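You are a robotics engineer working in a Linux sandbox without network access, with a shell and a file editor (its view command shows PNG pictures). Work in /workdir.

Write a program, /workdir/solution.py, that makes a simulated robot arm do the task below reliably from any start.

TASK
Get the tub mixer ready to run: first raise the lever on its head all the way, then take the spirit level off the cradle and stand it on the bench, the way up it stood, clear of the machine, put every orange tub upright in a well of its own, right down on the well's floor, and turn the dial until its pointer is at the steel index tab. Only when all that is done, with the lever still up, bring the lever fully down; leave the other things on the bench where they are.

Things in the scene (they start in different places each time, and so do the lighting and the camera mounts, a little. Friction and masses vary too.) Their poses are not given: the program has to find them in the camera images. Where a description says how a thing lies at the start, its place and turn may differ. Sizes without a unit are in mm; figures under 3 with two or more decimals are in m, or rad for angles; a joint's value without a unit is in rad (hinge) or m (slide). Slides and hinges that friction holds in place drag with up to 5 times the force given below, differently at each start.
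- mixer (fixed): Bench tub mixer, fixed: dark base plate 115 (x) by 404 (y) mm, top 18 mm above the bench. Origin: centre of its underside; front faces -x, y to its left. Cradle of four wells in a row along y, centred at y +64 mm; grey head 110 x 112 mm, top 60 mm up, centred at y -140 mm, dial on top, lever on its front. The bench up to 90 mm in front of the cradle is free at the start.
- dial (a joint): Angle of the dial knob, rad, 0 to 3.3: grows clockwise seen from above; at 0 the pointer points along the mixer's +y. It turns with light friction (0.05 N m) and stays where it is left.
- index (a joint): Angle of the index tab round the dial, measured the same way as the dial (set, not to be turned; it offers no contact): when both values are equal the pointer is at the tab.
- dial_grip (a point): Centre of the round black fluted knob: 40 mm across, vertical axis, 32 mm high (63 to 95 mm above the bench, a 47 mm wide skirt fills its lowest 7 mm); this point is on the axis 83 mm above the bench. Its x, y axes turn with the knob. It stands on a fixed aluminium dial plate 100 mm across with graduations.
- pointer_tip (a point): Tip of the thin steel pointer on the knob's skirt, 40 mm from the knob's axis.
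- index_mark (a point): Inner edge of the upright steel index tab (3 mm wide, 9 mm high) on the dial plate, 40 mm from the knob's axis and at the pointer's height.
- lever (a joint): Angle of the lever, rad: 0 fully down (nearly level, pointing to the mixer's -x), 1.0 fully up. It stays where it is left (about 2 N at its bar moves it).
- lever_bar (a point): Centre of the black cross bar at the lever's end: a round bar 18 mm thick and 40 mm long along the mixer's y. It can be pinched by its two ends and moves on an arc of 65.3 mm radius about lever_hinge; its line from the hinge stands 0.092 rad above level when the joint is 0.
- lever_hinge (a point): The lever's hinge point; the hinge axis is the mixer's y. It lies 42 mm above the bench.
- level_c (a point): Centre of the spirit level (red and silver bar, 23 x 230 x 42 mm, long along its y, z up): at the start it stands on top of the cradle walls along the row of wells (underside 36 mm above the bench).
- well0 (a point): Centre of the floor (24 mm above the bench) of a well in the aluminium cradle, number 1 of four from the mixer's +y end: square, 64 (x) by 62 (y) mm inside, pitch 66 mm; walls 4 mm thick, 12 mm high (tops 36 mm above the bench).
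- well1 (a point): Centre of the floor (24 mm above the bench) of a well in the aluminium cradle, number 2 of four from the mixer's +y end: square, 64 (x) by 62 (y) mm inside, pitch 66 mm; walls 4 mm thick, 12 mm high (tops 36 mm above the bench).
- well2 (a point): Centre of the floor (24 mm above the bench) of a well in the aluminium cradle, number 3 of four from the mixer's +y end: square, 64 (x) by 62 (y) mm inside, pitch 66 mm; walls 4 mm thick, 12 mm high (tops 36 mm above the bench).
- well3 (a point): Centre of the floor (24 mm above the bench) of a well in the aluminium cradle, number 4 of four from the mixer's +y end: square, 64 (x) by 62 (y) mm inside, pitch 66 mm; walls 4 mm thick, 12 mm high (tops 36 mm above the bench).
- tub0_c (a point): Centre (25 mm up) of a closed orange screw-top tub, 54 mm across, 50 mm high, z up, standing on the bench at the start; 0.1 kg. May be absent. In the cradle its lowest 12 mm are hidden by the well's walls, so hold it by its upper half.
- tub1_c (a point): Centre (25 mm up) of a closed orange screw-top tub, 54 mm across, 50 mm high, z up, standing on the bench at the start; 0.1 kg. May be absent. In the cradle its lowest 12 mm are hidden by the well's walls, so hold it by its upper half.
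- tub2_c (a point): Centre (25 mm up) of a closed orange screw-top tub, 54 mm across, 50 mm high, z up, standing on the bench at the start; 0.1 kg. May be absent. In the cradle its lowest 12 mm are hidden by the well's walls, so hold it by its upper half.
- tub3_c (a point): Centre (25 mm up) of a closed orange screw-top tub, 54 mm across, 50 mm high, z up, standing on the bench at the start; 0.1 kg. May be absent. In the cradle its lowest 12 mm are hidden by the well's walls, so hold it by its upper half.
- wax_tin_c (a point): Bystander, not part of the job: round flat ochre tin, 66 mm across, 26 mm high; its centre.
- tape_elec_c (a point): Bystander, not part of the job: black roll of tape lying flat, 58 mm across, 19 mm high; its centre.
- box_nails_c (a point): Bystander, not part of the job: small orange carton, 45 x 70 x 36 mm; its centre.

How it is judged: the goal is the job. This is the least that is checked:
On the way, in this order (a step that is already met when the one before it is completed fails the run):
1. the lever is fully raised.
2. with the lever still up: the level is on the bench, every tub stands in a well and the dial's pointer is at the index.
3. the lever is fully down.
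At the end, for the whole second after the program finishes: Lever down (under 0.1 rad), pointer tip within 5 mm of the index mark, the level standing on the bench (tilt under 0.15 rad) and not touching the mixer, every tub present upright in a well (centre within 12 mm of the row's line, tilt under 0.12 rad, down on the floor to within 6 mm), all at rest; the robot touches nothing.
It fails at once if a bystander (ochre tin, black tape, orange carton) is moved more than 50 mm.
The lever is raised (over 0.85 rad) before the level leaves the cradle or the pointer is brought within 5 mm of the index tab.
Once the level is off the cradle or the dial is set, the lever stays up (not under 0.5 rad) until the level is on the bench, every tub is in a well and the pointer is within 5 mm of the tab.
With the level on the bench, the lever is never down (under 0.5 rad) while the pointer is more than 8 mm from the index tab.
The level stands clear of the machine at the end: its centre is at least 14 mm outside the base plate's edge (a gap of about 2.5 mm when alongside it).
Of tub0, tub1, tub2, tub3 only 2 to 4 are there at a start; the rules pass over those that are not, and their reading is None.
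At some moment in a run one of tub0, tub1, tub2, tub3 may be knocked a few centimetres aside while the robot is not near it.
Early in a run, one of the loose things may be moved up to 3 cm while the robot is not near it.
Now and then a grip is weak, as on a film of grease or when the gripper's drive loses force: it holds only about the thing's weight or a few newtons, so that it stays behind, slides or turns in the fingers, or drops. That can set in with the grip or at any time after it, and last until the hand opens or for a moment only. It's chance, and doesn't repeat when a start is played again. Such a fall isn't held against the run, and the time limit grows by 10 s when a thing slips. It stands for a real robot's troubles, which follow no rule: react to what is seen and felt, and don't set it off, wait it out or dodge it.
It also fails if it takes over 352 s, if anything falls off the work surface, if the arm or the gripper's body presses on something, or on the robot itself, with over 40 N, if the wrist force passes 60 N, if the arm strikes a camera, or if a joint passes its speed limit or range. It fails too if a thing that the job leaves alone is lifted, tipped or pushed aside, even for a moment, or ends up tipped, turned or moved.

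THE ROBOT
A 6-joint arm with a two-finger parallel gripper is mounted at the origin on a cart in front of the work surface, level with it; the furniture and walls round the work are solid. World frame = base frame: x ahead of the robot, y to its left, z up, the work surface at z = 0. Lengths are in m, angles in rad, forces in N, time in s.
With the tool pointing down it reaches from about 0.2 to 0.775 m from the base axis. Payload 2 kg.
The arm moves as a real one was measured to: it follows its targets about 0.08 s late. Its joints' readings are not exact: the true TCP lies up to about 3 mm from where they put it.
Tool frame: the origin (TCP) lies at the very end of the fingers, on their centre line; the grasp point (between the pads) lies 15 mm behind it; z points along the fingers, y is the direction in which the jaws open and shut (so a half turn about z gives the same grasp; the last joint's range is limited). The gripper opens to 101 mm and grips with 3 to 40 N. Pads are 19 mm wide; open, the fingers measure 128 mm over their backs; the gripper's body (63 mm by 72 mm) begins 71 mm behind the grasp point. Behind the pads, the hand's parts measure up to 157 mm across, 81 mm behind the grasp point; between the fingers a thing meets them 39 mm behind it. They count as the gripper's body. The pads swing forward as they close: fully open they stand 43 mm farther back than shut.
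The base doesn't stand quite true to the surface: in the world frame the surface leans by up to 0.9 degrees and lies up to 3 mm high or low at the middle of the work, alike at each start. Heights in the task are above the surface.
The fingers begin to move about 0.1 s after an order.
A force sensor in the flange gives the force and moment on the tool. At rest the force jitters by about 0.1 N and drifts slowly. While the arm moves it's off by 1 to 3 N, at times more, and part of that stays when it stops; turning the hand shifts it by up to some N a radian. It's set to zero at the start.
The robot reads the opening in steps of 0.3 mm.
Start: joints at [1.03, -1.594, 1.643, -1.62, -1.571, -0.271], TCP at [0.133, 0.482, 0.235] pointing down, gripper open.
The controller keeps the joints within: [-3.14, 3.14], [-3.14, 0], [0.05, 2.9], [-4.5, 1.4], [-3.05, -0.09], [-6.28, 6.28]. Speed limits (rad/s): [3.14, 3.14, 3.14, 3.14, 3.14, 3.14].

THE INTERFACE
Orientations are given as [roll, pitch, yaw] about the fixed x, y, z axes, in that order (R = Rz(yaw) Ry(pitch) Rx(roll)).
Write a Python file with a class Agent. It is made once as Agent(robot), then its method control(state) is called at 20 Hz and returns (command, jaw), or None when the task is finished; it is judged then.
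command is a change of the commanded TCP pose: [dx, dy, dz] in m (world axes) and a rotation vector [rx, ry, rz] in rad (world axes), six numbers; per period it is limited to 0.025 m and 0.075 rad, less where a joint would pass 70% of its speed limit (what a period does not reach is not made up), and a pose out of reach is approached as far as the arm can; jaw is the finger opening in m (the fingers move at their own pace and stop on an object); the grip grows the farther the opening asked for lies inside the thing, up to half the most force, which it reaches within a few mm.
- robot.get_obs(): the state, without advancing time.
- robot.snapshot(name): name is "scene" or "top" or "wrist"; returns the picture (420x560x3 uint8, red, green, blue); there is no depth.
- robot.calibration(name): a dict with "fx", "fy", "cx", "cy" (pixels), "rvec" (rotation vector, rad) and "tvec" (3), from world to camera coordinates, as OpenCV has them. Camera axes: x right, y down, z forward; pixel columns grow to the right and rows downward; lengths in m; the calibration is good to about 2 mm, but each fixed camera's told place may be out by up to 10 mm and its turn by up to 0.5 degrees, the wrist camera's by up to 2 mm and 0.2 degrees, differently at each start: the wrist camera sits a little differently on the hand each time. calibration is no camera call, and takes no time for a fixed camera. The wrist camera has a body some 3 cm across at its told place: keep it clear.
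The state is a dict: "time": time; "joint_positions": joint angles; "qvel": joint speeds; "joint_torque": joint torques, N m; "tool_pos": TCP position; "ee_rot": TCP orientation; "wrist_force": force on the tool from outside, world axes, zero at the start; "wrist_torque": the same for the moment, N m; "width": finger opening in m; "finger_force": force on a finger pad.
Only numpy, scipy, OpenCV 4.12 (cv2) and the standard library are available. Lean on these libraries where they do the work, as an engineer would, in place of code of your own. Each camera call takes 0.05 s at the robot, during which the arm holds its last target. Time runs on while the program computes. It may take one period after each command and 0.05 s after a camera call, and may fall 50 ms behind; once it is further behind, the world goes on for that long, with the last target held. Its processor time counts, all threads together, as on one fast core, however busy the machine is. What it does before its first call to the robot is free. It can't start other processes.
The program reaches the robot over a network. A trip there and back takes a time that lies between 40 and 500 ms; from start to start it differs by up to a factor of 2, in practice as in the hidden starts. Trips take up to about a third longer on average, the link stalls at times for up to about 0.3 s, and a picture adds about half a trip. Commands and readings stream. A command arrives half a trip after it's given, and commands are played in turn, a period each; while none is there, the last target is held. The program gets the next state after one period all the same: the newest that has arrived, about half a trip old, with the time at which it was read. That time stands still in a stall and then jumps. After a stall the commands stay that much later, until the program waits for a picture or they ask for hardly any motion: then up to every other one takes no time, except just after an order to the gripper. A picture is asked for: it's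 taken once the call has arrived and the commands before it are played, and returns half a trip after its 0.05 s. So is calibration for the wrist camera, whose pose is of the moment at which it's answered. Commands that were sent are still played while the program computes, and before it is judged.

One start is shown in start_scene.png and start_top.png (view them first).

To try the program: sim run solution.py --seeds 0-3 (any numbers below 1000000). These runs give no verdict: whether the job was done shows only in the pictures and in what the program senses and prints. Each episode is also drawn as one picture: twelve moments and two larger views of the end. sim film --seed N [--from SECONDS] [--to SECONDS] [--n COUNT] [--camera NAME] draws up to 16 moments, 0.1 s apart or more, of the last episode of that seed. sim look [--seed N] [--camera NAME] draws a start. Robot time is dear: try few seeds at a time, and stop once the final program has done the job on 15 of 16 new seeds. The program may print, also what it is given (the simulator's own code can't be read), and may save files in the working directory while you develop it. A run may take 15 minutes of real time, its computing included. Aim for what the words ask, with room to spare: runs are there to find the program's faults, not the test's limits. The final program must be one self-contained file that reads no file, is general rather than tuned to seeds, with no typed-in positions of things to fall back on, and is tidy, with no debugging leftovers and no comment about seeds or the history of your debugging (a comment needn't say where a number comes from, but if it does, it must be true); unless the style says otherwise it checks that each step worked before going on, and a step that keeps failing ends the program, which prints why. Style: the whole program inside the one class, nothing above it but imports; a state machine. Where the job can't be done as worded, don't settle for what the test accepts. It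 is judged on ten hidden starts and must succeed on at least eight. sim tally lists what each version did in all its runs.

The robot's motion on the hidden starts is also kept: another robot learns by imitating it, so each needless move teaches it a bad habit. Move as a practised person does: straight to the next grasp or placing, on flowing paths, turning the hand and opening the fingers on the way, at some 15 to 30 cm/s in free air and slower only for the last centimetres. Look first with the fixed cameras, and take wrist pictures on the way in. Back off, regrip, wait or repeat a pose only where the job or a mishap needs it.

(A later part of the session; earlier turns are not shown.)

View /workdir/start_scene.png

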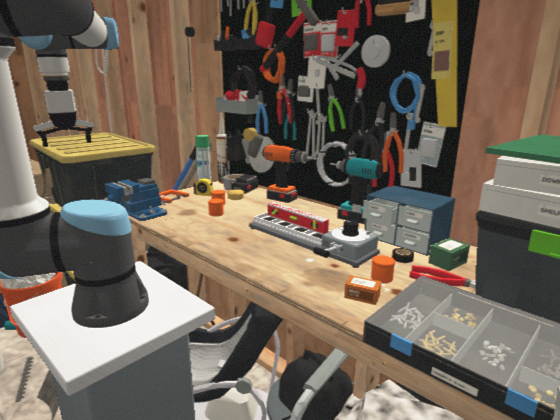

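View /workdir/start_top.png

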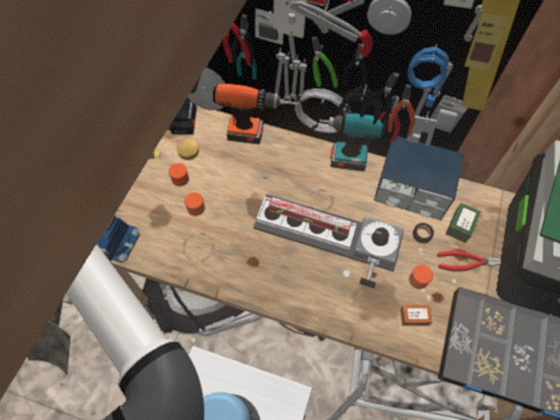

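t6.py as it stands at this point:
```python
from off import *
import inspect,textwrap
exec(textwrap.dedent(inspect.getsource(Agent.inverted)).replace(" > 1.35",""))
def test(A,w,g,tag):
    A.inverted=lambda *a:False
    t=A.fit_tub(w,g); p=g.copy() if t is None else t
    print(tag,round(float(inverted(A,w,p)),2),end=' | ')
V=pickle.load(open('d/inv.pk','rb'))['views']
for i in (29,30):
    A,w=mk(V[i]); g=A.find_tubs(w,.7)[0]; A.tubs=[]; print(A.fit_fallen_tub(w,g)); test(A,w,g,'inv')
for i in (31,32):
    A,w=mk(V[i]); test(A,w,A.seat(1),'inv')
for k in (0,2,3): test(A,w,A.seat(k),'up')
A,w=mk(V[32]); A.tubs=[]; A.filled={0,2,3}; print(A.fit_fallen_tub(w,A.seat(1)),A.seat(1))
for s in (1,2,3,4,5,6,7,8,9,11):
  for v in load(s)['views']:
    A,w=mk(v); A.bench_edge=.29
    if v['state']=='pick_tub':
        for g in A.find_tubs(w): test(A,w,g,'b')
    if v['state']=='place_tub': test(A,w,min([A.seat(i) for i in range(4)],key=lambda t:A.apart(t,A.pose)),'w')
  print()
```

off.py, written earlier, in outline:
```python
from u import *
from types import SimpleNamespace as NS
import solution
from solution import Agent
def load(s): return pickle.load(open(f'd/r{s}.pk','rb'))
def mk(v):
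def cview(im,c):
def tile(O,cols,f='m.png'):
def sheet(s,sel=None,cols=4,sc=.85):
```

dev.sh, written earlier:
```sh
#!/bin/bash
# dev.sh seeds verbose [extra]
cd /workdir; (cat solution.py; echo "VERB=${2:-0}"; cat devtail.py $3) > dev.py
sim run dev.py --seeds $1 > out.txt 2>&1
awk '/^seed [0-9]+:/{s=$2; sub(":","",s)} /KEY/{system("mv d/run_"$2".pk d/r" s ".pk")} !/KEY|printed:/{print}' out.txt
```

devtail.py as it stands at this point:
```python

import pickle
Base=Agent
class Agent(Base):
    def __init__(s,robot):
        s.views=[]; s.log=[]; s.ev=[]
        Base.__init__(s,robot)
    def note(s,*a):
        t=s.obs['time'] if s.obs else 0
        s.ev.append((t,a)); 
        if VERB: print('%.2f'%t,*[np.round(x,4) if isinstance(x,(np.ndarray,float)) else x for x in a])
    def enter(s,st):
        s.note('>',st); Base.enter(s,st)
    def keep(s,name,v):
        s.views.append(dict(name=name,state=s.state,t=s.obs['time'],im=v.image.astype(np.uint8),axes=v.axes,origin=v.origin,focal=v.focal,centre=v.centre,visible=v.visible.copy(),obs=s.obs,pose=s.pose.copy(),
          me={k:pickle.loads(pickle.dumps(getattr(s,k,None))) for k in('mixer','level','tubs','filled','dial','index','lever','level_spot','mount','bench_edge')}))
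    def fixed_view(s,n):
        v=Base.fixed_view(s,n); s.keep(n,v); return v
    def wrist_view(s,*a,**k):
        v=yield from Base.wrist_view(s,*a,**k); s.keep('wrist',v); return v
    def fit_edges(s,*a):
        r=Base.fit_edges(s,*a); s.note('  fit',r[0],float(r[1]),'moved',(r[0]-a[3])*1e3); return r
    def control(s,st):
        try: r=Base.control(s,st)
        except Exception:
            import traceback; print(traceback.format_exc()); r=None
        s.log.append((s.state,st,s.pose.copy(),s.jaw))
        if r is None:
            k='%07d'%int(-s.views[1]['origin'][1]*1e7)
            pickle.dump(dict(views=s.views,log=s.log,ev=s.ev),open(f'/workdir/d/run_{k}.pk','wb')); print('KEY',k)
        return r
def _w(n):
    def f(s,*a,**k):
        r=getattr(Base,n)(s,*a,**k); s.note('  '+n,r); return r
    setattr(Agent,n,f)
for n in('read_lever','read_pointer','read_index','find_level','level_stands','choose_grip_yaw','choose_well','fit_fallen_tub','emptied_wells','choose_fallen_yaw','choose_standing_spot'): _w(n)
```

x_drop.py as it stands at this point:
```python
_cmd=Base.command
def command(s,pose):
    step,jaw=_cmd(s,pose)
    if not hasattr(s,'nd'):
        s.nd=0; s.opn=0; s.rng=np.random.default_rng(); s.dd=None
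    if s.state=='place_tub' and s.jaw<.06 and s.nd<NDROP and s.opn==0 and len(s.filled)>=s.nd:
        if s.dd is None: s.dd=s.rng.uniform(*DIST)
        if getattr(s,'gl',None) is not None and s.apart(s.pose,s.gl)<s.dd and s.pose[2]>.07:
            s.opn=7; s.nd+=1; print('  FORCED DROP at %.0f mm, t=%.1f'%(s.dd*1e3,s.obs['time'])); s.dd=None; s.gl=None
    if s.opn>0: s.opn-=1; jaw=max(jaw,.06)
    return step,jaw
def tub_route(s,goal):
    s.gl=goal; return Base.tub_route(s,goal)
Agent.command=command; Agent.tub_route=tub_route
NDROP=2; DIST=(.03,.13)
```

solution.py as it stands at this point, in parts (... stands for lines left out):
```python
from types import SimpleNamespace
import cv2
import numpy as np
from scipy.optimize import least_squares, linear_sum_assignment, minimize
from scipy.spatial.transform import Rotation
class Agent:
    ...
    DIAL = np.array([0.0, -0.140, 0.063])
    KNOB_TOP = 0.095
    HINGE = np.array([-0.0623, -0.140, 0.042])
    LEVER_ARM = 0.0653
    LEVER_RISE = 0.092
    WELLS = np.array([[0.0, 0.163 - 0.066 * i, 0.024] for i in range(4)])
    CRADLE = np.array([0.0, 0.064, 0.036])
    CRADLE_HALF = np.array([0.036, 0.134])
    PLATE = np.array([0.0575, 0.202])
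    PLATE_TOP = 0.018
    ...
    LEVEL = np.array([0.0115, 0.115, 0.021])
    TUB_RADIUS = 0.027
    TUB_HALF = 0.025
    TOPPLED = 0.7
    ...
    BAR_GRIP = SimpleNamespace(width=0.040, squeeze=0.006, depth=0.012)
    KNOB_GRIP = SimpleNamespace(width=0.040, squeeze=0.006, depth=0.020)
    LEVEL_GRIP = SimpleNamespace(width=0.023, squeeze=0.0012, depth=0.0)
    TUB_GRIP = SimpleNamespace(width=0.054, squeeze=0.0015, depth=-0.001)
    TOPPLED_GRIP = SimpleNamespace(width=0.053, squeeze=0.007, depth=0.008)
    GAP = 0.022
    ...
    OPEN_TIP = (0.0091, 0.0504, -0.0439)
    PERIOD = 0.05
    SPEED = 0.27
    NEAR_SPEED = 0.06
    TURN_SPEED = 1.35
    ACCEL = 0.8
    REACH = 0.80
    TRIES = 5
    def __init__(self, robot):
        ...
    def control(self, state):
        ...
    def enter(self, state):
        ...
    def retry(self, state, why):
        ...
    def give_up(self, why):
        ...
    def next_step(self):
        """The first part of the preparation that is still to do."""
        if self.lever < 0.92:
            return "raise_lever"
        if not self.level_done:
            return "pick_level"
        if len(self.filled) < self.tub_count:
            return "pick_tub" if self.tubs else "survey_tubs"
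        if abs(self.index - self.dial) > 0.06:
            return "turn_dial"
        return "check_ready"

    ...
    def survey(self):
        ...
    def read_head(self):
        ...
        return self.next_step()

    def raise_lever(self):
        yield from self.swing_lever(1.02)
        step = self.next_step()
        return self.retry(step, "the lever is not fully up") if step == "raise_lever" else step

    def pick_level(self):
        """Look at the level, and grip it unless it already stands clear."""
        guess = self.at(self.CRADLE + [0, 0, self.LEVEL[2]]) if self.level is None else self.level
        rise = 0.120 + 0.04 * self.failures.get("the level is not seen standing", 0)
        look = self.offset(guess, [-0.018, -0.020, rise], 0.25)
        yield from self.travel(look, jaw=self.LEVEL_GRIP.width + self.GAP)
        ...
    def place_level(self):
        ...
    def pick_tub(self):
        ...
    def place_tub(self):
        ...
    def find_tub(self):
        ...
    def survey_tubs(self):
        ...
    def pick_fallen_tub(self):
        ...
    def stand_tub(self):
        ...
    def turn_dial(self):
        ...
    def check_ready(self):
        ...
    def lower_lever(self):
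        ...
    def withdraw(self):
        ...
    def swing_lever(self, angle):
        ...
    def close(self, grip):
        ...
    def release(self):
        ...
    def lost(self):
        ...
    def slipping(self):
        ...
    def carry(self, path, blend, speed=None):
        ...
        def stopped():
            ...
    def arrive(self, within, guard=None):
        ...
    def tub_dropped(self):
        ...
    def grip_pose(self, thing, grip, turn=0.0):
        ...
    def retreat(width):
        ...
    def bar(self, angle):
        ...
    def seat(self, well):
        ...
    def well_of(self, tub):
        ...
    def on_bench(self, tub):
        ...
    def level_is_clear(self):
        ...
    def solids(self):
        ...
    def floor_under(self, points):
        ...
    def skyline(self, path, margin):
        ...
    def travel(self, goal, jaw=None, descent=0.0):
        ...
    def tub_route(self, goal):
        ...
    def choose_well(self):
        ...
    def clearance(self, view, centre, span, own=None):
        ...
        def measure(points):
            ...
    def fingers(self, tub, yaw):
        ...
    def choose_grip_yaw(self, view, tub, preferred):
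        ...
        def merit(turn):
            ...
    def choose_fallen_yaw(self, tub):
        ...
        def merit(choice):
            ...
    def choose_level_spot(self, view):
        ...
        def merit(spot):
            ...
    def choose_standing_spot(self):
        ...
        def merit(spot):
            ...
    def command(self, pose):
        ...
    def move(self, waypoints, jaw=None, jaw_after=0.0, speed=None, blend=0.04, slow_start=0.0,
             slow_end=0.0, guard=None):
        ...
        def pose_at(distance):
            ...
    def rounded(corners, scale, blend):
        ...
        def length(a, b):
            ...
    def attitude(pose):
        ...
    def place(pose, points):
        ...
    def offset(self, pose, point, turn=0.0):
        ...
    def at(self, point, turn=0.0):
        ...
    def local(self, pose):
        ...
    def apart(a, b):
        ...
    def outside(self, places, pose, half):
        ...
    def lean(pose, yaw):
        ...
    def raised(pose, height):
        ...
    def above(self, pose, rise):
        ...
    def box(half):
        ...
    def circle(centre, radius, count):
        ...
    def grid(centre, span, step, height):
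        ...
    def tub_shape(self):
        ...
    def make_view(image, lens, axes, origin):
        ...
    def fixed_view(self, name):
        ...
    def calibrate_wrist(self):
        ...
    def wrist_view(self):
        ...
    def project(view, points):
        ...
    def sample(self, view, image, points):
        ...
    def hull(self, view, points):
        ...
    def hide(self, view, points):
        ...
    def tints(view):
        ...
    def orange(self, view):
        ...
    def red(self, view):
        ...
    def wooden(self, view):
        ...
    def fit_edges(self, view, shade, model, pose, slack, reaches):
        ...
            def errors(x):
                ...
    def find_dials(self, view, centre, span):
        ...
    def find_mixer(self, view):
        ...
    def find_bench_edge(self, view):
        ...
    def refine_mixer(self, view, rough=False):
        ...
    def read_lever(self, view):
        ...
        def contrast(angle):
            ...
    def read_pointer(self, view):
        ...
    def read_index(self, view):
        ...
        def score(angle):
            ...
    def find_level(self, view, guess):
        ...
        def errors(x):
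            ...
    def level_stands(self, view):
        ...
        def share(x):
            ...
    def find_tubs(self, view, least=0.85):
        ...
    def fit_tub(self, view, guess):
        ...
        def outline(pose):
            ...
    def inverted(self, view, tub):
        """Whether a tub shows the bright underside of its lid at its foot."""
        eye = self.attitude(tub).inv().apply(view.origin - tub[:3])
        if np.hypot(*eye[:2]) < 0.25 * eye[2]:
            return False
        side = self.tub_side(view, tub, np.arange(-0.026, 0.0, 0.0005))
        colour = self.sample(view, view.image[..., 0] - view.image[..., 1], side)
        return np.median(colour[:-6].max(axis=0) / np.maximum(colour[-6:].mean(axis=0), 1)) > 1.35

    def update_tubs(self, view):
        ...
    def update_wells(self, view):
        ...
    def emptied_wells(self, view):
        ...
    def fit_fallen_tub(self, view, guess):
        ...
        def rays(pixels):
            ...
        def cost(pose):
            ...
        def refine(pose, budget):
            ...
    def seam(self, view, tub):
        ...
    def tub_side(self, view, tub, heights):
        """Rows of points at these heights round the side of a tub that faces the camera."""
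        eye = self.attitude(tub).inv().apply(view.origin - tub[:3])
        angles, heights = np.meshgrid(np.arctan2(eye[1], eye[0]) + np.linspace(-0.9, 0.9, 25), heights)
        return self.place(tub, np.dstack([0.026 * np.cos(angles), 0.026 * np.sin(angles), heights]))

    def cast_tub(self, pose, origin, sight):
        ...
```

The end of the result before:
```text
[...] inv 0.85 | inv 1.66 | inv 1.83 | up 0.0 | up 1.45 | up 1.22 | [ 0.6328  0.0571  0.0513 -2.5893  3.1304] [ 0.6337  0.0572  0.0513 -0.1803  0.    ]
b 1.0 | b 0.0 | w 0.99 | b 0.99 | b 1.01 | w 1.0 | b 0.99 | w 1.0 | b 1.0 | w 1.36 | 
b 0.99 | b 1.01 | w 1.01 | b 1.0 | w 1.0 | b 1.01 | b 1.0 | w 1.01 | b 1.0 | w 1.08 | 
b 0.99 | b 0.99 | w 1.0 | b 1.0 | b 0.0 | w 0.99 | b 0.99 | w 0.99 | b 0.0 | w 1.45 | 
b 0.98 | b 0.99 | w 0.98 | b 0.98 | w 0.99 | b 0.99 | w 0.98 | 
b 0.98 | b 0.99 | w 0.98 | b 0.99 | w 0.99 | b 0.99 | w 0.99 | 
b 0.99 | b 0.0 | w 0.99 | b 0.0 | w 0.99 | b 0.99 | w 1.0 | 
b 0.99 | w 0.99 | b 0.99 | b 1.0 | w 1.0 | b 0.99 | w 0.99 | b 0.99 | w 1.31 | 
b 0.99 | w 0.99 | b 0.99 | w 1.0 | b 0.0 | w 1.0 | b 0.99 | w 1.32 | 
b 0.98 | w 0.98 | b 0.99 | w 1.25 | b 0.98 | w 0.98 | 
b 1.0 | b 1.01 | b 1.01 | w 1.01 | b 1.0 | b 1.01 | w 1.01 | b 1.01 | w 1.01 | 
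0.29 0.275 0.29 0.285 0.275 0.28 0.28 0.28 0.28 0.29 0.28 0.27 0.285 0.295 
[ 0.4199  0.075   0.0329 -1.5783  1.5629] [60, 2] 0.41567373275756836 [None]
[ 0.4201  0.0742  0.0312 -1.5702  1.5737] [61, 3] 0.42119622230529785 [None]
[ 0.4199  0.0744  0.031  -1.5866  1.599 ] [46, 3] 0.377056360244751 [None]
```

```bash
cd /workdir; python3 - <<'E'
exec(open('ed.py').read())
rep("        return np.median(colour[:-6].max(axis=0) / np.maximum(colour[-6:].mean(axis=0), 1)) > 1.35","        return np.percentile(colour[:-6].max(axis=0) / np.maximum(colour[-6:].mean(axis=0), 1), 15) > 1.35")
rep("np.linspace(-0.9, 0.9, 25)","np.linspace(-1.0, 1.0, 25)")
save()
E
python3 t6.py
sed -i 's/        if r is None:/        if r is None or (s.state in("place_tub","place_level","pick_fallen_tub") and np.linalg.norm(st["wrist_force"])>30 and not print("HIGH",s.state,st["time"],st["wrist_force"].round(),st["finger_force"]) and 0):/' devtail.py
sed -i 's/DIST=(.03,.13)/DIST=(.0,.14)/; s/and s.pose\[2\]>.07/and s.pose[2]>.06/' x_drop.py
./dev.sh 12-15 1 x_drop.py | grep -E "seed.*:|peaks|DROP|again|Stopped|fallen|spot|Trace|Error|find_tub|stand_tub|survey_tubs|HIGH|find_level"
```

```text
[ 0.3363  0.053   0.0273 -1.2699  3.1416]
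inv 1.5 | [0.3361 0.0536 0.0273 2.4551 3.0955]
inv 0.7 | inv 1.62 | inv 1.65 | up 0.0 | up 0.99 | up 1.01 | [ 0.6328  0.0571  0.0513 -2.5893  3.1304] [ 0.6337  0.0572  0.0513 -0.1803  0.    ]
b 0.98 | b 0.0 | w 0.97 | b 0.97 | b 0.97 | w 0.97 | b 0.98 | w 0.98 | b 0.99 | w 1.0 | 
b 0.99 | b 1.0 | w 0.99 | b 0.99 | w 0.99 | b 0.98 | b 0.98 | w 1.0 | b 0.98 | w 1.0 | 
b 0.97 | b 0.97 | w 0.98 | b 0.97 | b 0.0 | w 0.98 | b 0.96 | w 0.98 | b 0.0 | w 1.0 | 
b 0.97 | b 0.96 | w 0.97 | b 0.96 | w 0.97 | b 0.96 | w 0.97 | 
b 0.95 | b 0.96 | w 0.97 | b 0.96 | w 0.98 | b 0.97 | w 0.98 | 
b 0.98 | b 0.0 | w 0.99 | b 0.0 | w 0.99 | b 0.97 | w 0.98 | 
b 0.96 | w 0.97 | b 0.96 | b 0.97 | w 0.98 | b 0.96 | w 0.98 | b 0.97 | w 0.99 | 
b 0.97 | w 0.98 | b 0.98 | w 0.98 | b 0.0 | w 0.98 | b 0.97 | w 0.98 | 
b 0.97 | w 0.97 | b 0.97 | w 0.99 | b 0.97 | w 0.97 | 
b 0.98 | b 0.99 | b 1.0 | w 1.0 | b 0.99 | b 0.99 | w 1.0 | b 0.98 | w 1.01 | 
seed 12: ran (102.5 s, 3.27 s of it while the program computed)
  peaks (forces smoothed over 0.04 s; joint_speed as a share of its limit): {'wrist_N': 47.44, 'joint_speed': 0.43}
    9.46   find_level [ 0.6359  0.1875  0.0584 -0.2046  0.    ]
      FORCED DROP at 69 mm, t=19.3
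    a tub slipped; trying again
    20.02 > find_tub
    21.32   fit_fallen_tub [0.5669 0.3422 0.0288 3.1218 1.6477]
    21.32 > pick_fallen_tub
    21.32   choose_fallen_yaw 1.5511
    22.77   fit_fallen_tub [0.5655 0.3543 0.0269 3.0908 1.5029]
    22.77   choose_fallen_yaw 1.52
    24.99 > stand_tub
    24.99   choose_standing_spot [0.41   0.2123 0.0269 0.     0.    ]
    a tub had to be turned; trying again
    a tub is not standing where expected; trying again
    30.37 > find_tub
    31.38   fit_fallen_tub [0.41   0.213  0.0269 3.1089 1.4511]
    31.38 > pick_fallen_tub
    31.38   choose_fallen_yaw 3.1089
    33.85   fit_fallen_tub [ 0.4116  0.2139  0.0302 -3.1366  1.6003]
    33.85   choose_fallen_yaw 3.1465
    36.10 > stand_tub
    36.10   choose_standing_spot [0.41   0.2123 0.0269 0.     0.    ]
    a tub had to be turned; trying again
    50.33   find_level [0.5332 0.212  0.0215 0.0674 0.    ]
      FORCED DROP at 99 mm, t=56.7
    a tub slipped; trying again
    57.52 > find_tub
    58.72   fit_fallen_tub None
    a tub is missing; trying again
    58.72 > survey_tubs
    61.72 > find_tub
    65.13   fit_fallen_tub [0.6174 0.0954 0.0509 1.38   3.1048]
    65.13 > pick_fallen_tub
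    65.13   choose_fallen_yaw 1.4061
    66.42   fit_fallen_tub [ 0.6171  0.0942  0.0509 -0.0143  3.132 ]
    66.42   choose_fallen_yaw 1.4061
    68.68 > stand_tub
    68.68   choose_standing_spot [0.44   0.2573 0.0269 0.     0.    ]
    a tub had to be turned; trying again
    a tub is not standing where expected; trying again
    75.92 > find_tub
    77.05   fit_fallen_tub [0.4396 0.2433 0.0379 1.5698 1.6207]
    77.05 > pick_fallen_tub
    77.05   choose_fallen_yaw 1.5698
    78.36   fit_fallen_tub [0.4405 0.2421 0.0322 1.5739 1.5925]
    78.36   choose_fallen_yaw 1.5739
    80.62 > stand_tub
    80.62   choose_standing_spot [0.44   0.2573 0.0269 0.     0.    ]
    a tub had to be turned; trying again
seed 13: ran (69.02 s, 1.15 s of it while the program computed)
  peaks (forces smoothed over 0.04 s; joint_speed as a share of its limit): {'wrist_N': 25.82, 'joint_speed': 0.43}
    9.88   find_level [ 0.5678  0.0383  0.0572 -0.1718  0.    ]
      FORCED DROP at 75 mm, t=20.3
    a tub slipped; trying again
    21.20 > find_tub
    22.69   fit_fallen_tub [0.5556 0.0288 0.0593 2.1437 0.0106]
    22.69 > pick_fallen_tub
    22.69   choose_fallen_yaw 1.4474
    24.11   fit_fallen_tub [0.5558 0.0297 0.0615 1.3996 0.0079]
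    24.11   choose_fallen_yaw 1.4474
    30.99   find_level [ 0.4803  0.0368  0.0215 -0.1243  0.    ]
    a tub slipped; trying again
      FORCED DROP at 25 mm, t=40.9
    a tub slipped; trying again
    41.67 > find_tub
seed 14: ran (89.58 s, 1.89 s of it while the program computed)
  peaks (forces smoothed over 0.04 s; joint_speed as a share of its limit): {'wrist_N': 24.89, 'joint_speed': 0.45}
    9.75   find_level [ 0.4743 -0.0168  0.0577  0.1982  0.    ]
    the level slipped; trying again
    15.20   find_level [ 0.4707 -0.0175  0.0583  0.1982  0.    ]
    the level slipped; trying again
    20.58   find_level [ 0.4682 -0.018   0.0584  0.1982  0.    ]
      FORCED DROP at 135 mm, t=30.6
    a tub slipped; trying again
    31.52 > find_tub
    32.89   fit_fallen_tub [ 0.5968  0.0249  0.0277 -0.1474  1.5641]
    32.89 > pick_fallen_tub
    32.89   choose_fallen_yaw -0.1474
    35.51   fit_fallen_tub [ 0.5978  0.0267  0.0314 -0.1303  1.6125]
    35.51   choose_fallen_yaw -0.1303
    37.76 > stand_tub
    37.76   choose_standing_spot [0.495  0.0442 0.0277 0.     0.    ]
    a tub had to be turned; trying again
    a tub is not standing where expected; trying again
    44.45 > find_tub
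    45.52   fit_fallen_tub [4.9530e-01 4.2400e-02 6.0200e-02 2.4224e+00 7.0000e-04]
    45.52 > pick_fallen_tub
    45.52   choose_fallen_yaw 1.7471
    46.70   fit_fallen_tub [0.4958 0.0421 0.0602 1.9067 0.0126]
    46.70   choose_fallen_yaw 1.7471
      FORCED DROP at 55 mm, t=57.5
    a tub slipped; trying again
    58.28 > find_tub
    61.51   find_level [ 0.3819 -0.0338  0.021   0.1786  0.    ]
seed 15: ran (98.36 s, 1.97 s of it while the program computed)
  peaks (forces smoothed over 0.04 s; joint_speed as a share of its limit): {'wrist_N': 11.32, 'joint_speed': 0.44}
    10.07   find_level [ 0.6273  0.076   0.0586 -0.2489  0.    ]
      FORCED DROP at 98 mm, t=20.2
    a tub slipped; trying again
    21.02 > find_tub
    22.39   fit_fallen_tub [ 0.5735  0.1001  0.0509 -0.2191  0.876 ]
    22.39 > pick_fallen_tub
    22.39   choose_fallen_yaw -0.2191
    24.82   fit_fallen_tub [ 0.5736  0.103   0.055  -0.2309  0.8068]
    24.82   choose_fallen_yaw -0.2309
    27.20 > stand_tub
    27.20   choose_standing_spot [0.41   0.1495 0.027  0.     0.    ]
    a tub had to be turned; trying again
    41.49   find_level [ 0.5374  0.1083  0.0213 -0.2289  0.    ]
      FORCED DROP at 106 mm, t=46.9
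    a tub slipped; trying again
    a tub is not standing where expected; trying again
    48.98 > find_tub
    50.07   fit_fallen_tub [0.5636 0.0713 0.0559 2.8714 2.1981]
    50.07 > pick_fallen_tub
    50.07   choose_fallen_yaw 2.8714
    52.41   fit_fallen_tub [ 0.5649  0.0711  0.0542 -0.2304  0.912 ]
    52.41   choose_fallen_yaw -0.2304
    56.92 > stand_tub
    56.92   choose_standing_spot [0.41   0.1495 0.027  0.     0.    ]
    a tub had to be turned; trying again
    71.18   find_level [ 0.5333  0.1092  0.0212 -0.2487  0.    ]
seed 12 drawn, picture: /workdir/pics/film_58_12.png
seed 13 drawn, picture: /workdir/pics/film_58_13.png
seed 14 drawn, picture: /workdir/pics/film_58_14.png
seed 15 drawn, picture: /workdir/pics/film_58_15.png
```

```bash
cd /workdir; python3 -c "
from off import *
for s in (12,13,14,15):
  L=load(s)['log']; h=[(st,round(o['time'],2),round(float(np.linalg.norm(o['wrist_force'])))) for st,o,p,j in L if np.linalg.norm(o['wrist_force'])>22]; print(s,h[:3],h[-3:], L[-1][0],load(s)['ev'][-3:])
trace(14,12,14,2)
sheet(12,range(6,36),cols=6,sc=.58)
import shutil; shutil.copy('m.png','m2.png')
O=[]
for s in (13,14,15):
  for i,v in enumerate(load(s)['views']):
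    if v['state'] in('find_tub','pick_fallen_tub') or (v['state']=='pick_level' and i>6):
      a=v['im'][...,::-1].copy(); cv2.putText(a,'%d: %s %.1f'%(s,v['state'],v['t']),(4,26),0,.9,(255,255,0),2); O.append(cv2.resize(a,None,fx=.58,fy=.58,interpolation=cv2.INTER_AREA))
tile(O,6)"
```

View /workdir/m2.png

View /workdir/m.png

```text
12 [('place_tub', 19.93, 24), ('stand_tub', 28.04, 44), ('stand_tub', 28.09, 48)] [('stand_tub', 28.14, 48), ('stand_tub', 28.19, 48), ('stand_tub', 28.24, 49)] done [(100.25, ('  read_lever', 6.938893903907228e-18)), (100.25, ('>', 'withdraw')), (100.9917, ('>', 'done'))]
13 [('place_tub', 57.67, 22), ('place_tub', 57.73, 24), ('place_tub', 57.77, 25)] [('place_tub', 57.83, 26), ('place_tub', 57.88, 27), ('place_tub', 57.92, 26)] done [(66.8333, ('  read_lever', 0.010000000000000009)), (66.8333, ('>', 'withdraw')), (67.5917, ('>', 'done'))]
14 [('stand_tub', 41.51, 25), ('stand_tub', 41.56, 25), ('stand_tub', 41.61, 25)] [('stand_tub', 41.51, 25), ('stand_tub', 41.56, 25), ('stand_tub', 41.61, 25)] done [(87.4, ('  read_lever', 0.0)), (87.4, ('>', 'withdraw')), (88.15, ('>', 'done'))]
15 [] [] done [(96.1333, ('  read_lever', 0.0)), (96.1333, ('>', 'withdraw')), (96.9, ('>', 'done'))]
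pick_level  12.01 [474.3 -16.8  55.7] [ 0. -0.  0.] yaw 1.77 j 21.8 w 37.8 f 0.0 [ 0.2  0.2 -0.1] -0.02
pick_level  12.11 [474.3 -16.8  55.8] [-0. -0.  0.] yaw 1.77 j 21.8 w 25.3 f 1.6 [2.4 0.6 1.6] -0.02
place_level 12.20 [474.4 -16.8  55.9] [-0.2  0.   1.4] yaw 1.77 j 21.8 w 22.7 f 13.0 [0.1 0.4 2.7] -0.02
place_level 12.31 [474.4 -16.8  55.9] [-0.2  0.   6.4] yaw 1.77 j 21.8 w 22.7 f 13.1 [-0.7  0.3  1.9] -0.02
place_level 12.41 [474.2 -16.8  56.2] [ 0.1 -0.  16.3] yaw 1.77 j 21.8 w 22.7 f 13.2 [ 0.2  0.1 -1.4] -0.0
place_level 12.51 [474.1 -16.7  59.1] [-2.3 -0.5 23.4] yaw 1.77 j 21.8 w 22.4 f 12.6 [ 1.  -0.  -2.2] -0.01
place_level 12.61 [474.1 -16.7  66.2] [-10.8  -2.2  18.9] yaw 1.77 j 21.8 w 22.4 f 11.4 [ 0.3  0.  -2. ] 0.02
place_level 12.70 [473.7 -16.9  76. ] [-25.6  -4.8   5.8] yaw 1.76 j 21.8 w 22.4 f 9.2 [ 1.8  0.6 -0.6] -0.0
place_level 12.81 [468.6 -18.   83.9] [-33.4  -6.2  -2.1] yaw 1.76 j 21.8 w 21.9 f 0.0 [ 1.4 -0.   0.5] -0.01
place_level 12.91 [457.4 -20.1  83.8] [-24.8  -4.5  -2. ] yaw 1.76 j 21.8 w 21.9 f 0.0 [0.8 1.2 0.3] -0.01
place_level 13.01 [442.2 -22.8  81.9] [-9.5 -1.9 -0.1] yaw 1.76 j 21.8 w 21.9 f 0.0 [-0.6  1.3 -0.9] 0.01
place_level 13.11 [433.8 -24.4  81.9] [-1.2 -0.3 -0.1] yaw 1.76 j 45.0 w 21.9 f 0.0 [-0.4  0.4 -0. ] -0.01
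place_level 13.21 [432.7 -24.7  81.9] [-0.1  0.  -0.1] yaw 1.76 j 45.0 w 21.9 f 0.0 [ 0.4  0.3 -0.2] 0.0
pick_level  13.31 [432.6 -24.7  81.9] [-0.   0.   0.4] yaw 1.76 j 45.0 w 23.0 f 0.0 [0.5 0.3 0.1] -0.0
pick_level  13.41 [432.6 -24.7  81.8] [-0.   0.   4.7] yaw 1.76 j 45.0 w 35.2 f 0.0 [ 0.1  0.7 -0. ] -0.01
pick_level  13.51 [432.6 -24.7  81.9] [ 0.2 -0.1 15.7] yaw 1.75 j 45.0 w 44.9 f 0.0 [-0.   0.2 -0. ] -0.01
pick_level  13.61 [432.5 -24.6  83.8] [ 1.8 -1.  24.5] yaw 1.68 j 45.0 w 44.9 f 0.0 [ 0.8 -0.  -0.7] 0.02
pick_level  13.71 [432.4 -24.6  90.8] [ 4.2 -2.3 25.6] yaw 1.56 j 45.0 w 44.9 f 0.0 [ 0.2 -0.8 -1.8] 0.01
pick_level  13.81 [433.4 -25.1 102.1] [ 5.9 -3.4 21.4] yaw 1.44 j 45.0 w 44.9 f 0.0 [ 0.5 -0.1 -0.9] -0.0
pick_level  13.91 [435.4 -26.2 111.7] [ 6.7 -3.8 18.8] yaw 1.31 j 45.0 w 44.9 f 0.0 [ 1.3 -0.  -0. ] -0.01
```

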